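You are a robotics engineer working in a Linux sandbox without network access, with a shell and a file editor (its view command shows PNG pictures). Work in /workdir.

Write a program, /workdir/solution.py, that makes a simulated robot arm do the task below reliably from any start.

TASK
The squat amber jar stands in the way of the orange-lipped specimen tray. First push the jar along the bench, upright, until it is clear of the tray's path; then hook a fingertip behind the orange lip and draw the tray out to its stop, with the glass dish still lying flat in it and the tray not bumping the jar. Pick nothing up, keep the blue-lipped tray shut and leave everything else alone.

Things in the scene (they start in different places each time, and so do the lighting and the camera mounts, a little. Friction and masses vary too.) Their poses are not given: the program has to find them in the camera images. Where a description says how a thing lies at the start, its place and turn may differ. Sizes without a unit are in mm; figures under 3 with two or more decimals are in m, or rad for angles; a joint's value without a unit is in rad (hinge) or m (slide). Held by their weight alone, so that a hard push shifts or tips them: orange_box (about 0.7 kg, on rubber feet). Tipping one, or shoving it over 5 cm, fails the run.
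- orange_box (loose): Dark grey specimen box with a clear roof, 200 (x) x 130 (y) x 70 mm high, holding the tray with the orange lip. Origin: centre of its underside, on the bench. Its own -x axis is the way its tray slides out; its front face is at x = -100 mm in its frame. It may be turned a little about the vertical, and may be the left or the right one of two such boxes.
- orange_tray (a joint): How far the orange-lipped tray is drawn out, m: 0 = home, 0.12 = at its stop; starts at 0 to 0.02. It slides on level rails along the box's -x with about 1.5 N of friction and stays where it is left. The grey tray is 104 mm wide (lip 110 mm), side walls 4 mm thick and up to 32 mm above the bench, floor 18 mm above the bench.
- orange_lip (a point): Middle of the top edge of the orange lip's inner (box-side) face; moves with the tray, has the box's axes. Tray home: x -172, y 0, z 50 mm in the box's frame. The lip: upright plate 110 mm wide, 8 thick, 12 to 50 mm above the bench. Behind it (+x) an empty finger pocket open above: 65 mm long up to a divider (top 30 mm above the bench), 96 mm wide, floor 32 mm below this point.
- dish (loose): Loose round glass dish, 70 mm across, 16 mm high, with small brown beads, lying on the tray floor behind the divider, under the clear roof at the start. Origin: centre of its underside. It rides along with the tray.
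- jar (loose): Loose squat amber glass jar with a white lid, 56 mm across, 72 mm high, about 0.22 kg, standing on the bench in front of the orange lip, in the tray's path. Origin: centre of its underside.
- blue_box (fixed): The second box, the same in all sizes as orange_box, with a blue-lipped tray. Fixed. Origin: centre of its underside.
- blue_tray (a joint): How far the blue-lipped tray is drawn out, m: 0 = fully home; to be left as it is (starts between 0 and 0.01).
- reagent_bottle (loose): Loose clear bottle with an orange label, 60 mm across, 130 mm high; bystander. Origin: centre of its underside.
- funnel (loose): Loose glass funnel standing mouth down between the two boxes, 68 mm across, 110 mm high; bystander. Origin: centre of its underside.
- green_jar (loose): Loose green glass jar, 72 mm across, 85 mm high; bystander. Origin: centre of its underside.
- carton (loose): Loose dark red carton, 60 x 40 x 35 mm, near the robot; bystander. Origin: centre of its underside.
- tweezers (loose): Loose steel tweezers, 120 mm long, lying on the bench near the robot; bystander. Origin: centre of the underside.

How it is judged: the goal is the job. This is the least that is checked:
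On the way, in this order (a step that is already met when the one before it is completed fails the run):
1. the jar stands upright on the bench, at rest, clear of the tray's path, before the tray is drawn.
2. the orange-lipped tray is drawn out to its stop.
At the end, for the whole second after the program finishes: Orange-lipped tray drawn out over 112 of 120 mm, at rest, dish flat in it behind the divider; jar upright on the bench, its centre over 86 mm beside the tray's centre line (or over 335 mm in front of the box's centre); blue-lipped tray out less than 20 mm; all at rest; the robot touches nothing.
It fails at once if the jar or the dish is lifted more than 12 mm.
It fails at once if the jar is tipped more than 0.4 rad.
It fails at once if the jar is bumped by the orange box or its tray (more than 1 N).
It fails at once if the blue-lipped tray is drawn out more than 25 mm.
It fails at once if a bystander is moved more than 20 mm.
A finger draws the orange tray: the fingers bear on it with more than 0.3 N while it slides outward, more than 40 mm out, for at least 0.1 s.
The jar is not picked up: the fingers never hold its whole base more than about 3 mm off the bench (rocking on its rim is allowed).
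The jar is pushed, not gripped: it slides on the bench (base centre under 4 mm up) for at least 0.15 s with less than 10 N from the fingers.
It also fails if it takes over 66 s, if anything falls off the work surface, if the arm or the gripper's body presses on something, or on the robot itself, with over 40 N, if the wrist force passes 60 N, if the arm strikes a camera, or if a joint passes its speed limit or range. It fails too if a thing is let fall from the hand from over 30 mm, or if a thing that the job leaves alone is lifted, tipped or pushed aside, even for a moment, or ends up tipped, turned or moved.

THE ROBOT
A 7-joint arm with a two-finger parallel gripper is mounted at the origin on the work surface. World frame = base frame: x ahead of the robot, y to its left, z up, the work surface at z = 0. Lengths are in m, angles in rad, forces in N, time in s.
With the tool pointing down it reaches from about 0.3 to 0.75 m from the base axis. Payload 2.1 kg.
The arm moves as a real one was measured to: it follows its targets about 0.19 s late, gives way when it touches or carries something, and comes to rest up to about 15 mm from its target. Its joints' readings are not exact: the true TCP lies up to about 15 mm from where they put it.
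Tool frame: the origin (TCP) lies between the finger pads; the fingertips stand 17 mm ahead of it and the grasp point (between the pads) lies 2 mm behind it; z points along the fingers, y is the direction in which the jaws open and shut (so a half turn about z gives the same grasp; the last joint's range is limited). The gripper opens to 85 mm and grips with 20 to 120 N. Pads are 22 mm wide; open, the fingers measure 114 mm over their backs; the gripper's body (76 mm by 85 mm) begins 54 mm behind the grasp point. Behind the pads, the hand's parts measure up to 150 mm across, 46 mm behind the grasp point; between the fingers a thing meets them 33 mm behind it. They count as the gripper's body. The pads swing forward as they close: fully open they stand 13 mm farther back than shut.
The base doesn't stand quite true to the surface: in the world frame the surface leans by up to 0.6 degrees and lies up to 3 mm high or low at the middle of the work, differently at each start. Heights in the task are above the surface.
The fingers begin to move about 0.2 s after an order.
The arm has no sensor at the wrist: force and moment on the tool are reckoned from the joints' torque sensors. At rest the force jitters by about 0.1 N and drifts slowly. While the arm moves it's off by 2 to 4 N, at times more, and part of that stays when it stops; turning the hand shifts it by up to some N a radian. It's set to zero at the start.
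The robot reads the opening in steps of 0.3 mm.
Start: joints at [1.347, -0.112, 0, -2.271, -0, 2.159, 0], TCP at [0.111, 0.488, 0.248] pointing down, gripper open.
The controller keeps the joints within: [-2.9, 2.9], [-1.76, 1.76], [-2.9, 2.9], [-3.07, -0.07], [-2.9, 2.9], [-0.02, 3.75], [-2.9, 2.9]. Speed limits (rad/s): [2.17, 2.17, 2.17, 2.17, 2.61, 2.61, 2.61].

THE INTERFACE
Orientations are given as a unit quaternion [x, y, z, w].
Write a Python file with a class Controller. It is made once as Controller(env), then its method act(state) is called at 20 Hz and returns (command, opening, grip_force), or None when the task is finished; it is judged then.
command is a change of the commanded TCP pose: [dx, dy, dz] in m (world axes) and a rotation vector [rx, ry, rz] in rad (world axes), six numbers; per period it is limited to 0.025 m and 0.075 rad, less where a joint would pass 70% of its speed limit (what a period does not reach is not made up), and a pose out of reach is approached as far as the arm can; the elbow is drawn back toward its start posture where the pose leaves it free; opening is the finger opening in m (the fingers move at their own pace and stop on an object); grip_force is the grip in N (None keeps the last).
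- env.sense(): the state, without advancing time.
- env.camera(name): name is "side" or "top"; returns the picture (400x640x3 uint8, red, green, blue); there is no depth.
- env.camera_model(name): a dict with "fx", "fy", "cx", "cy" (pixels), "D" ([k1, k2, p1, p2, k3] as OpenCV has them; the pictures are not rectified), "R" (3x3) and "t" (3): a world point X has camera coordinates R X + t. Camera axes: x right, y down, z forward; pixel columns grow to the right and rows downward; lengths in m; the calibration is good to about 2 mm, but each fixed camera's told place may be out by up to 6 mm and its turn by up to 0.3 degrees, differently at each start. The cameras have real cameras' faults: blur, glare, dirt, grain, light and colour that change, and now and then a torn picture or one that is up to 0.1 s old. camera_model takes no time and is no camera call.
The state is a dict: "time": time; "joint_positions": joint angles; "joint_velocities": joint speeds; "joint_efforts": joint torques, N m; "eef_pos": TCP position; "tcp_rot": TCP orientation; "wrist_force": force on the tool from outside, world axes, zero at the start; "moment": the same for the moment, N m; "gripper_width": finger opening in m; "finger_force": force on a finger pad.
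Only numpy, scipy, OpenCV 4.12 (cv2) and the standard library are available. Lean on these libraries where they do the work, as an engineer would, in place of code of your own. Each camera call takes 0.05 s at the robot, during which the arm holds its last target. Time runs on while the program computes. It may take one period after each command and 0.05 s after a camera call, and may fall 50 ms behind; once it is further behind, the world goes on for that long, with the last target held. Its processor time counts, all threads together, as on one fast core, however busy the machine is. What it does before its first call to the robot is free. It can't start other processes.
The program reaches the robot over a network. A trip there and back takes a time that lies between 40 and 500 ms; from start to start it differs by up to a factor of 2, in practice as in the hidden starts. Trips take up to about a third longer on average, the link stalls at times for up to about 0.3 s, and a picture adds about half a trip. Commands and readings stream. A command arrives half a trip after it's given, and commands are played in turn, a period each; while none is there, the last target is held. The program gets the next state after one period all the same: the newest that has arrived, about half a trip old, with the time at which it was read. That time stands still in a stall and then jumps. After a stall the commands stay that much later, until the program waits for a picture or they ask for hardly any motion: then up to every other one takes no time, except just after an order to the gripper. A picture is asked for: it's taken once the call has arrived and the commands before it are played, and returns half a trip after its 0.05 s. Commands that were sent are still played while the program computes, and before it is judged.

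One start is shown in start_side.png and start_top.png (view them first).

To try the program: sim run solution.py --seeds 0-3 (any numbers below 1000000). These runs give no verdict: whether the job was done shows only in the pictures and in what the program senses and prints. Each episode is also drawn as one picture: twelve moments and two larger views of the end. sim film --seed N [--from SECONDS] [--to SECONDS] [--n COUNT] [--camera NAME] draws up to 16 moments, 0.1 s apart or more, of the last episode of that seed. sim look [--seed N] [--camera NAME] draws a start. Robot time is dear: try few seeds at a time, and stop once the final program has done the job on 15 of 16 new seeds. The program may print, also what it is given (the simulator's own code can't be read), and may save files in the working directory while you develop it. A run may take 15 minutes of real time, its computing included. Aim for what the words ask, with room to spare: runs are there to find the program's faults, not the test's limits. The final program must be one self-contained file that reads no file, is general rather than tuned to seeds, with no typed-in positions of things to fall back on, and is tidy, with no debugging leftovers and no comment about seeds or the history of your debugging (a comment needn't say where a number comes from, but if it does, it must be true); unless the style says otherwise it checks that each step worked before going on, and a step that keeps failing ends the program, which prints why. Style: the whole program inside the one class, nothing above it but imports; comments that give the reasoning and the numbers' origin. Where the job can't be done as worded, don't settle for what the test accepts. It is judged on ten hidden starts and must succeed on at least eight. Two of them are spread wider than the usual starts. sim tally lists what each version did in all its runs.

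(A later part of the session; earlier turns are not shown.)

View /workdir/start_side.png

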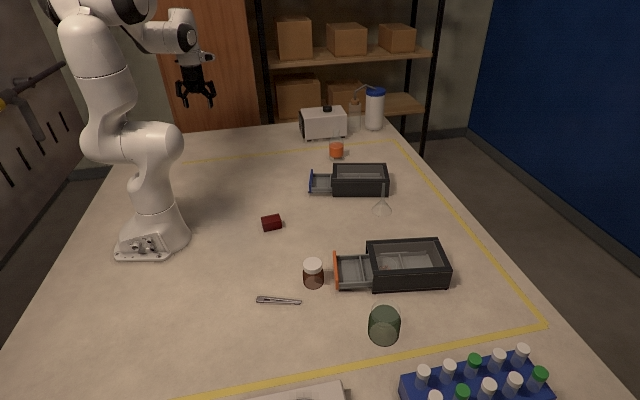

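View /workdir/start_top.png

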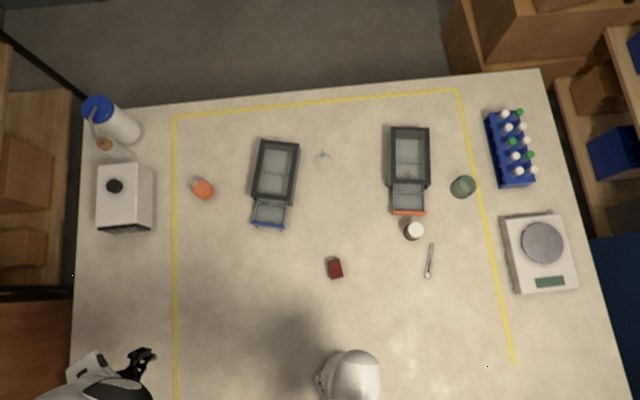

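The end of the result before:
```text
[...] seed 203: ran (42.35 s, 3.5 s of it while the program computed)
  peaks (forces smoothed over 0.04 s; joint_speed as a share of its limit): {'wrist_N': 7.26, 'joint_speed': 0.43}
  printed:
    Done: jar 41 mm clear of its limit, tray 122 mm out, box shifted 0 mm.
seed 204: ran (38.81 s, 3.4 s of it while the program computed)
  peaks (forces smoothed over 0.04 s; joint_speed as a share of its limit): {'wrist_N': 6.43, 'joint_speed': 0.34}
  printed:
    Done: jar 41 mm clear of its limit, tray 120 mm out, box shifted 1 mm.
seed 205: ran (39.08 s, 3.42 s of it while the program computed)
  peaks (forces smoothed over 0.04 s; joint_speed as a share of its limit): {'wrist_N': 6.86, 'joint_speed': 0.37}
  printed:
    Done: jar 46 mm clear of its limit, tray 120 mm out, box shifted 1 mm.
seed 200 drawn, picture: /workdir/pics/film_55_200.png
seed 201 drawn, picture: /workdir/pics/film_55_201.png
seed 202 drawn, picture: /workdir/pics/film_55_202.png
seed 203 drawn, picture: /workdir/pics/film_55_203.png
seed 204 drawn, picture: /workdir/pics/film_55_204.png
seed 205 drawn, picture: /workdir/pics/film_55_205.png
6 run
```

```bash
cd /workdir; sim run solution.py --seeds 206-210 | grep -v 'printed\|drawn,'; sim run solution.py --seeds 211-215 | grep -v 'printed\|drawn,'
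cat > chk.py <<'E'
import cv2,numpy as np,glob,subprocess
L=[]
for s in range(200,216):
    f=cv2.imread(glob.glob(f'pics/film_*_{s}.png')[0])
    end=f[675:,600:];st=cv2.resize(f[:225,:300],end.shape[1::-1],interpolation=cv2.INTER_CUBIC)
    e2=cv2.resize(cv2.resize(end,(300,225),interpolation=cv2.INTER_AREA),end.shape[1::-1],interpolation=cv2.INTER_CUBIC)
    d=np.uint8(np.clip(128+2*(e2.astype(int)-st),0,255));sl=np.s_[140:390,180:480]
    t=cv2.resize(np.hstack([end[sl],d[sl]]),None,fx=1.5,fy=1.5,interpolation=cv2.INTER_CUBIC);cv2.putText(t,str(s),(5,360),0,.8,(0,0,255),2);L.append(t)
for n,M in(('A',L[:8]),('B',L[8:])): cv2.imwrite(f'pics/{n}.png',np.vstack([np.hstack(M[i:i+2]) for i in range(0,8,2)]))
E
python3 chk.py; sim film --seed 200 --from 15 --to 24 --n 16 --camera side
```

View /workdir/pics/A.png

View /workdir/pics/B.png

```text
seed 206: ran (42.53 s, 3.41 s of it while the program computed)
  peaks (forces smoothed over 0.04 s; joint_speed as a share of its limit): {'wrist_N': 8.08, 'joint_speed': 0.42}
    Done: jar 43 mm clear of its limit, tray 119 mm out, box shifted 1 mm.
seed 207: ran (42.34 s, 3.57 s of it while the program computed)
  peaks (forces smoothed over 0.04 s; joint_speed as a share of its limit): {'wrist_N': 5.55, 'joint_speed': 0.42}
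    Done: jar 29 mm clear of its limit, tray 118 mm out, box shifted 4 mm.
seed 208: ran (42.08 s, 3.47 s of it while the program computed)
  peaks (forces smoothed over 0.04 s; joint_speed as a share of its limit): {'wrist_N': 5.19, 'joint_speed': 0.37}
    Done: jar 37 mm clear of its limit, tray 118 mm out, box shifted 4 mm.
seed 209: ran (41.3 s, 3.56 s of it while the program computed)
  peaks (forces smoothed over 0.04 s; joint_speed as a share of its limit): {'wrist_N': 7.67, 'joint_speed': 0.4}
    Done: jar 34 mm clear of its limit, tray 119 mm out, box shifted 2 mm.
seed 210: ran (40.65 s, 3.77 s of it while the program computed)
  peaks (forces smoothed over 0.04 s; joint_speed as a share of its limit): {'wrist_N': 7.05, 'joint_speed': 0.58}
    Done: jar 31 mm clear of its limit, tray 120 mm out, box shifted 1 mm.
5 run
seed 211: ran (43.18 s, 3.48 s of it while the program computed)
  peaks (forces smoothed over 0.04 s; joint_speed as a share of its limit): {'wrist_N': 6.5, 'joint_speed': 0.41}
    Done: jar 36 mm clear of its limit, tray 119 mm out, box shifted 3 mm.
seed 212: ran (43.28 s, 3.95 s of it while the program computed)
  peaks (forces smoothed over 0.04 s; joint_speed as a share of its limit): {'wrist_N': 6.07, 'joint_speed': 0.38}
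    Done: jar 24 mm clear of its limit, tray 120 mm out, box shifted 2 mm.
seed 213: ran (43.27 s, 3.76 s of it while the program computed)
  peaks (forces smoothed over 0.04 s; joint_speed as a share of its limit): {'wrist_N': 6.58, 'joint_speed': 0.44}
    Done: jar 35 mm clear of its limit, tray 121 mm out, box shifted 1 mm.
seed 214: ran (42.33 s, 3.49 s of it while the program computed)
  peaks (forces smoothed over 0.04 s; joint_speed as a share of its limit): {'wrist_N': 6.33, 'joint_speed': 0.42}
    Done: jar 43 mm clear of its limit, tray 120 mm out, box shifted 1 mm.
seed 215: ran (41.68 s, 3.34 s of it while the program computed)
  peaks (forces smoothed over 0.04 s; joint_speed as a share of its limit): {'wrist_N': 6.75, 'joint_speed': 0.42}
    Done: jar 42 mm clear of its limit, tray 118 mm out, box shifted 1 mm.
5 run
picture: /workdir/pics/part_0_200.png
```

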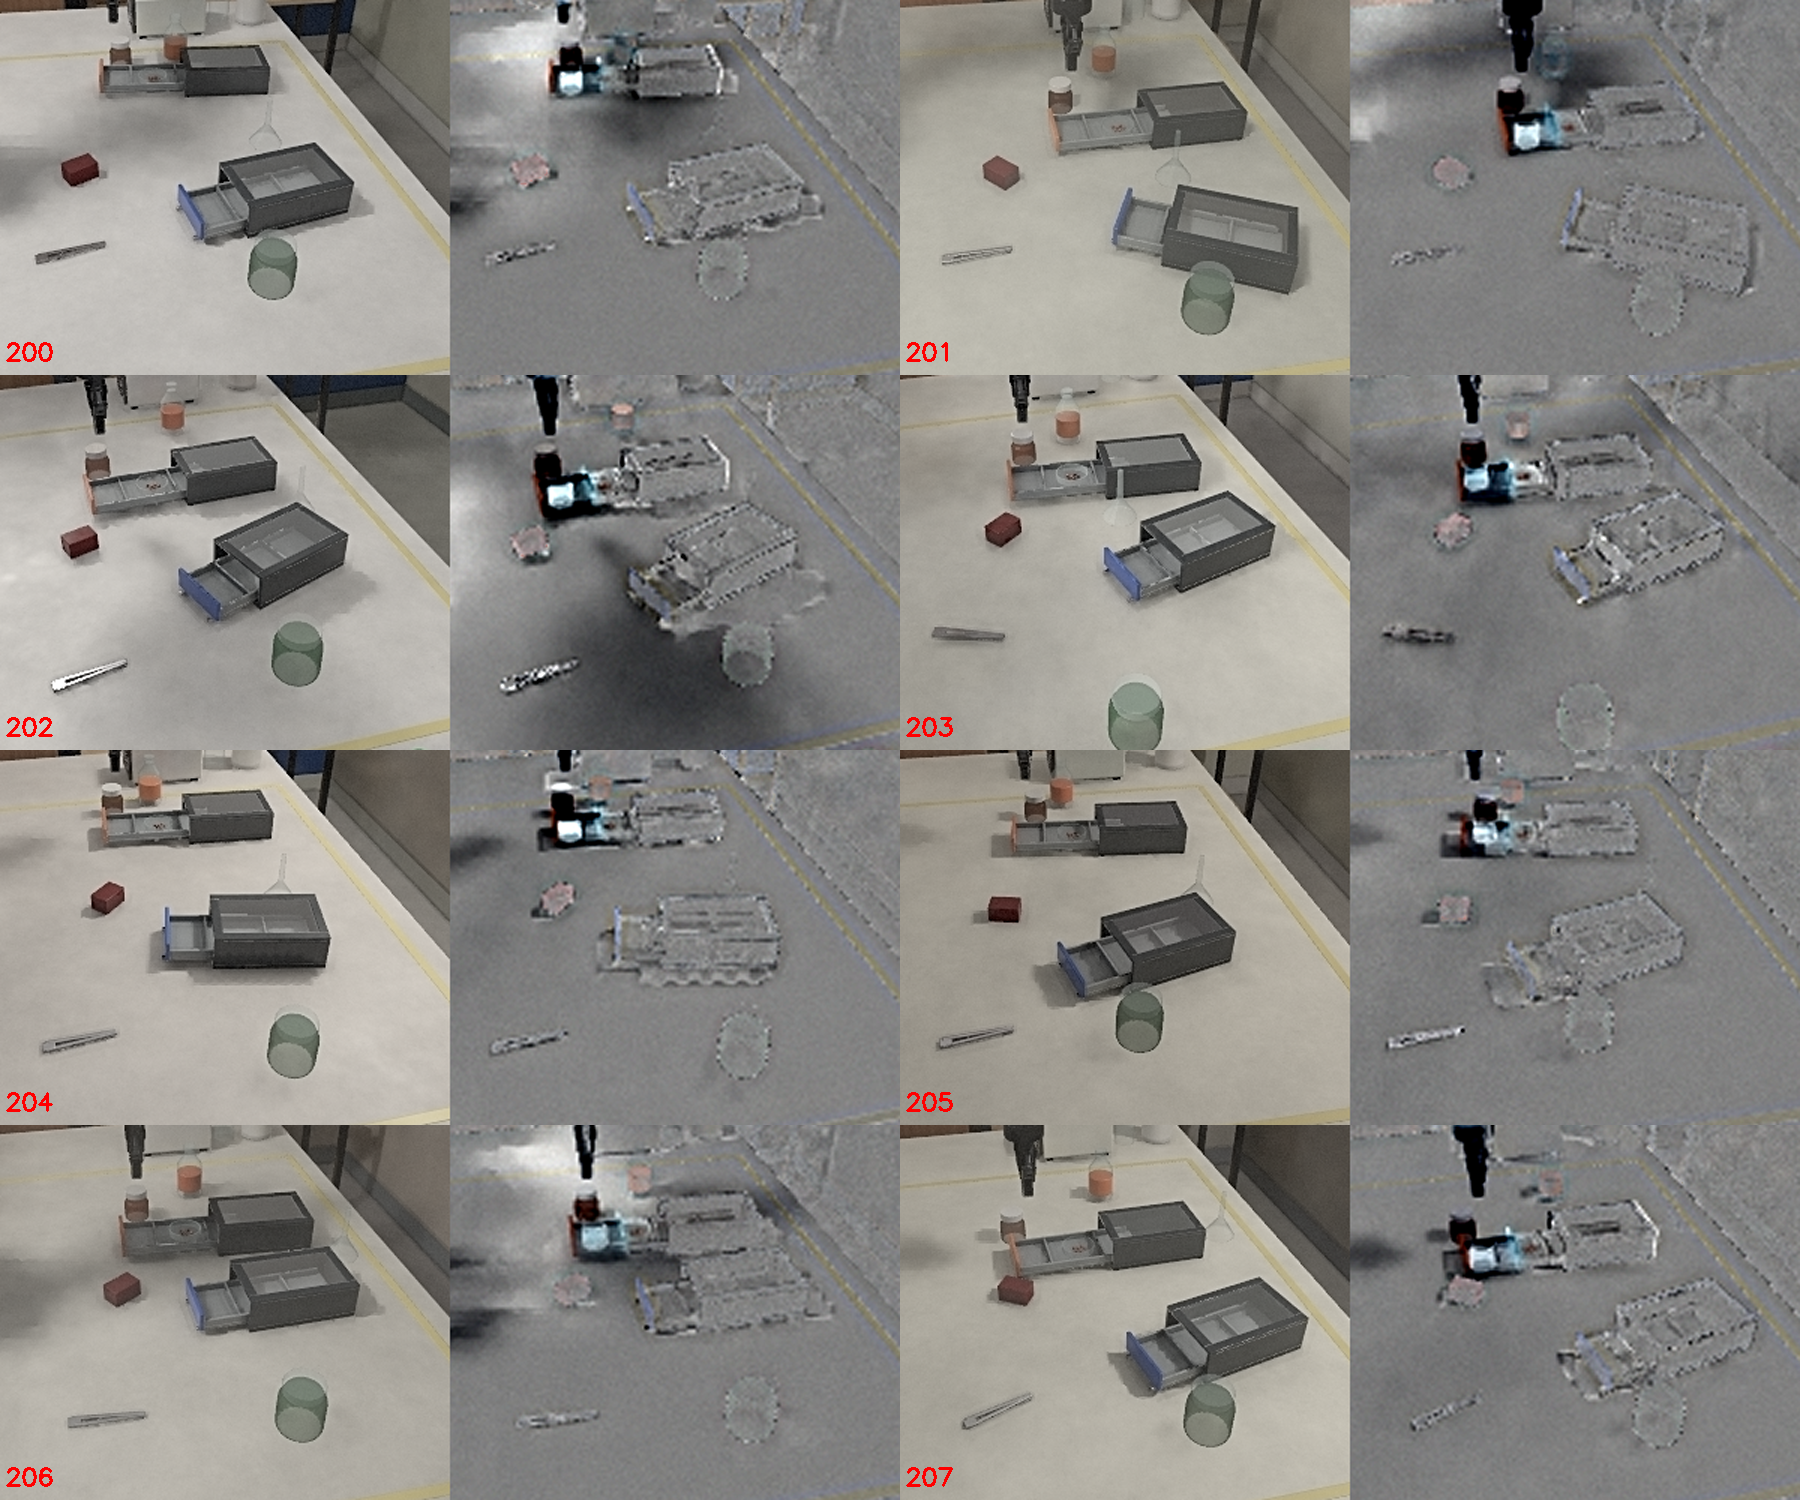

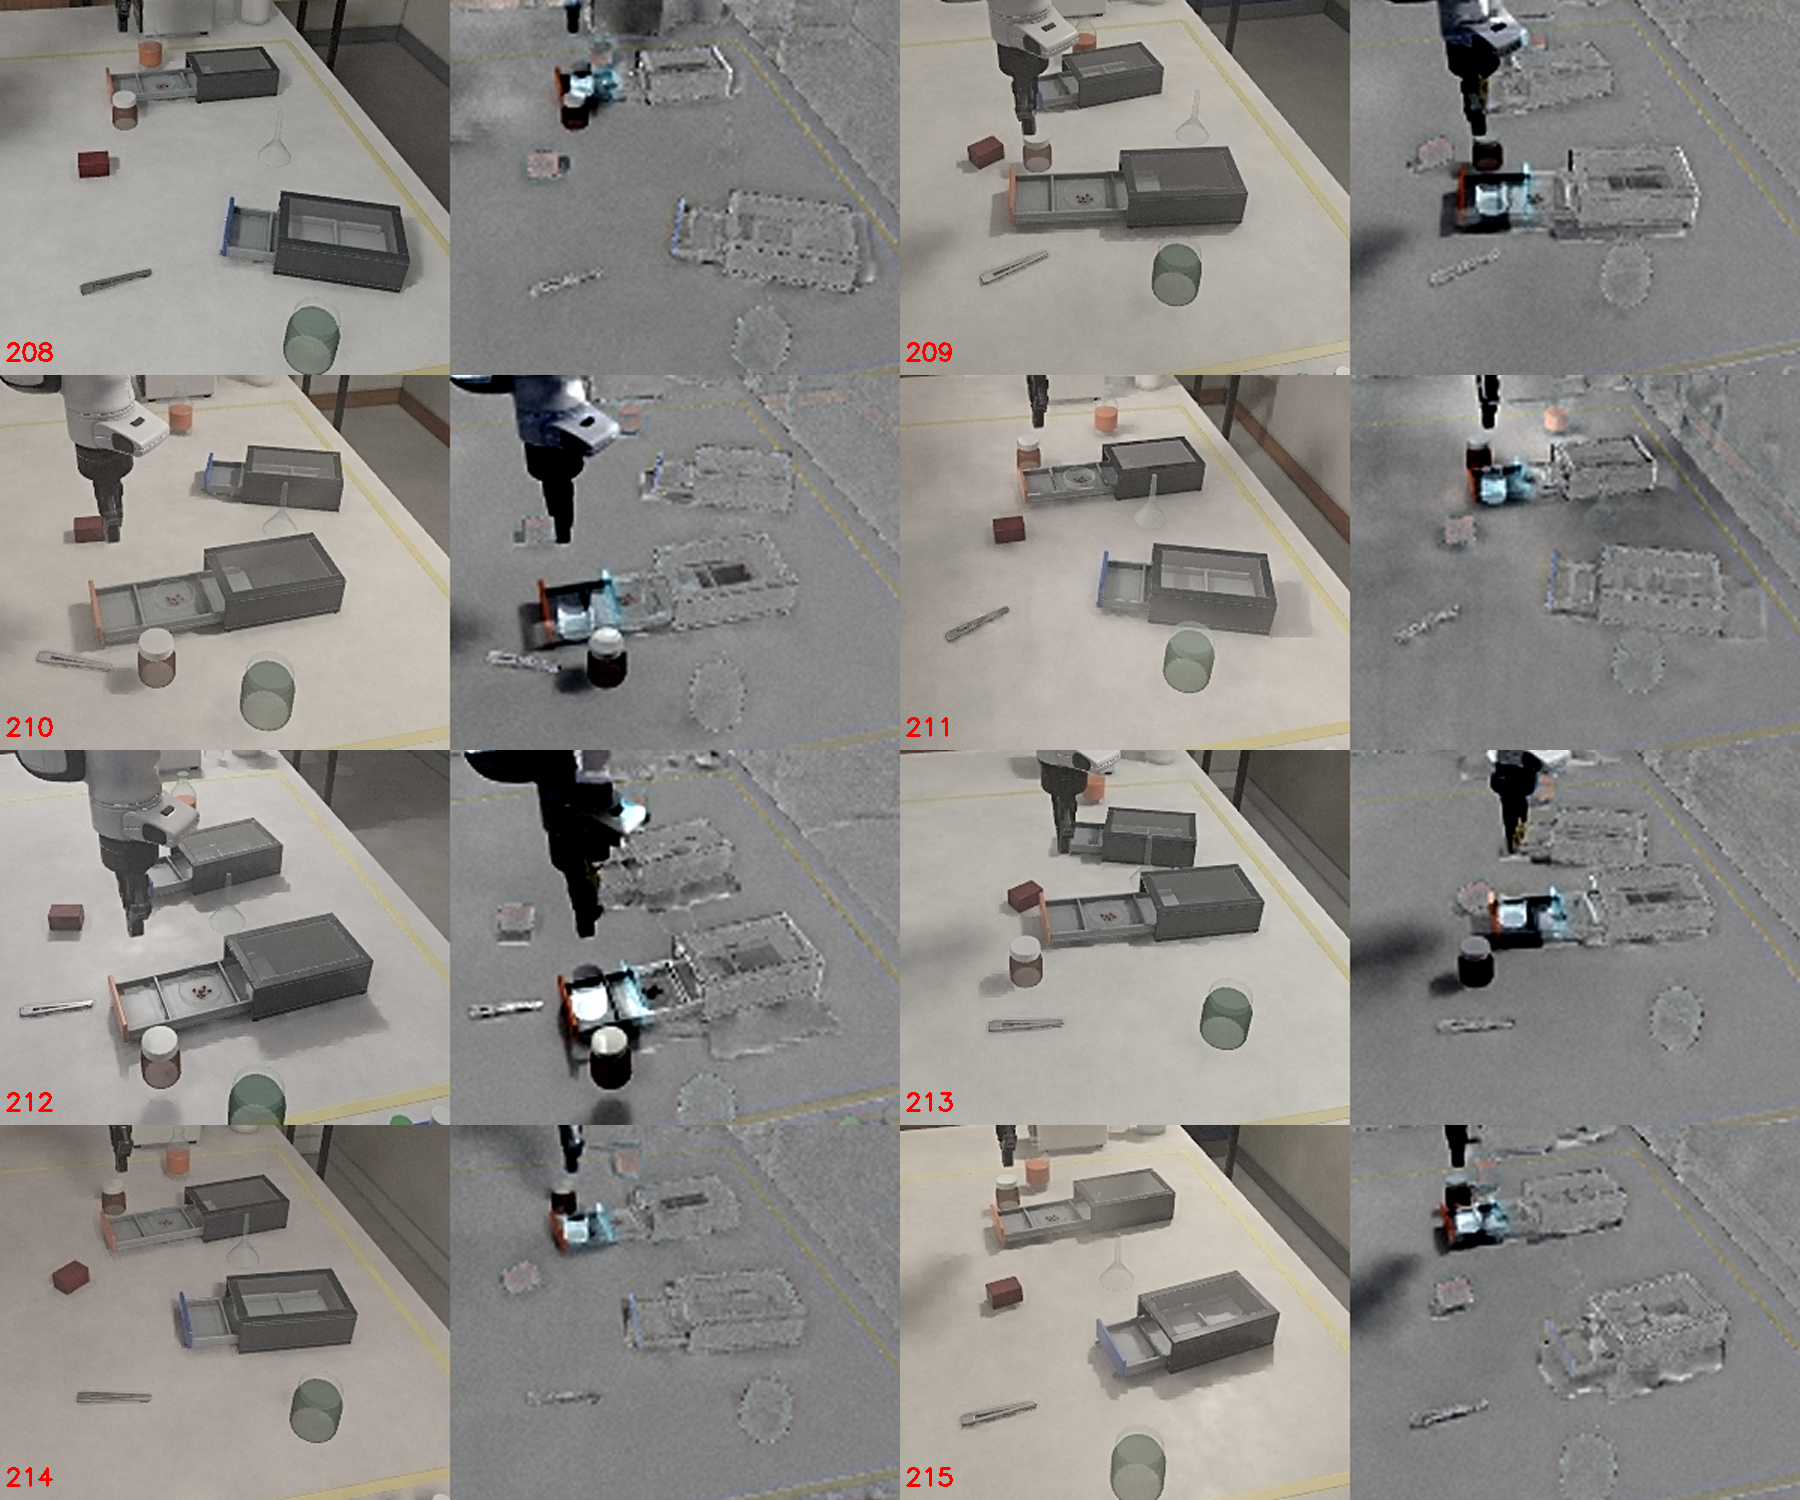

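```bash
cd /workdir; f=$(sim film --seed 212 --from 17 --to 26 --n 12 --camera side | sed 's/picture: //'); cp $f pics/push.png; grep -n -i 'seed\|DBG\|note(\|open(' solution.py; head -12 solution.py; sim tally | tail -12
```

View /workdir/pics/push.png

```text
from collections import deque

import cv2
import numpy as np
from scipy.ndimage import distance_transform_edt, map_coordinates
from scipy.spatial.transform import Rotation, Slerp


class Controller:
    """Push the amber jar out of the way, then draw the orange-lipped tray to its stop.

    1. Find everything by matching drawings of the things to both cameras' pictures.
version 1, capture.py: 8 runs, on seeds 0-7; peak wrist force 0 N, highest fall 0 mm, largest shift of a thing to be left alone 0 mm
version 2, capture.py: 20 runs, on seeds 8-27; peak wrist force 0 N, highest fall 0 mm, largest shift of a thing to be left alone 0 mm
version 3, exp.py: 1 runs, on seeds 5; peak wrist force 15 N, highest fall 0 mm, largest shift of a thing to be left alone 0 mm
version 4, logged.py: 2 runs, on seeds 0-1; peak wrist force 36 N, highest fall 0 mm, largest shift of a thing to be left alone 0 mm
version 5, logged.py: 4 runs, on seeds 0,3,12,16; peak wrist force 36 N, highest fall 0 mm, largest shift of a thing to be left alone 0 mm
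version 6, logged.py: 6 runs, on seeds 0,3,10,14,24,27; peak wrist force 9 N, highest fall 0 mm, largest shift of a thing to be left alone 0 mm
version 7, logged.py: 8 runs, on seeds 3,10,15,100-104; peak wrist force 9 N, highest fall 0 mm, largest shift of a thing to be left alone 0 mm
version 8, solution.py as it stands: 16 runs, on seeds 200-215; peak wrist force 8 N, highest fall 0 mm, largest shift of a thing to be left alone 0 mm
```

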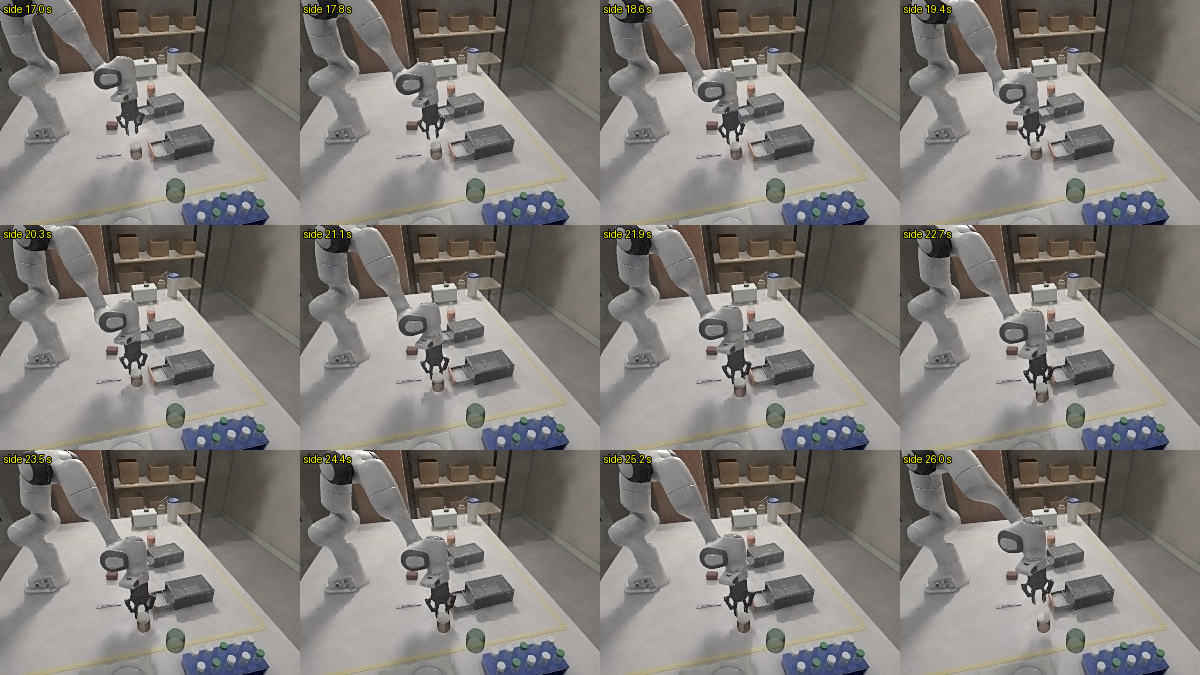

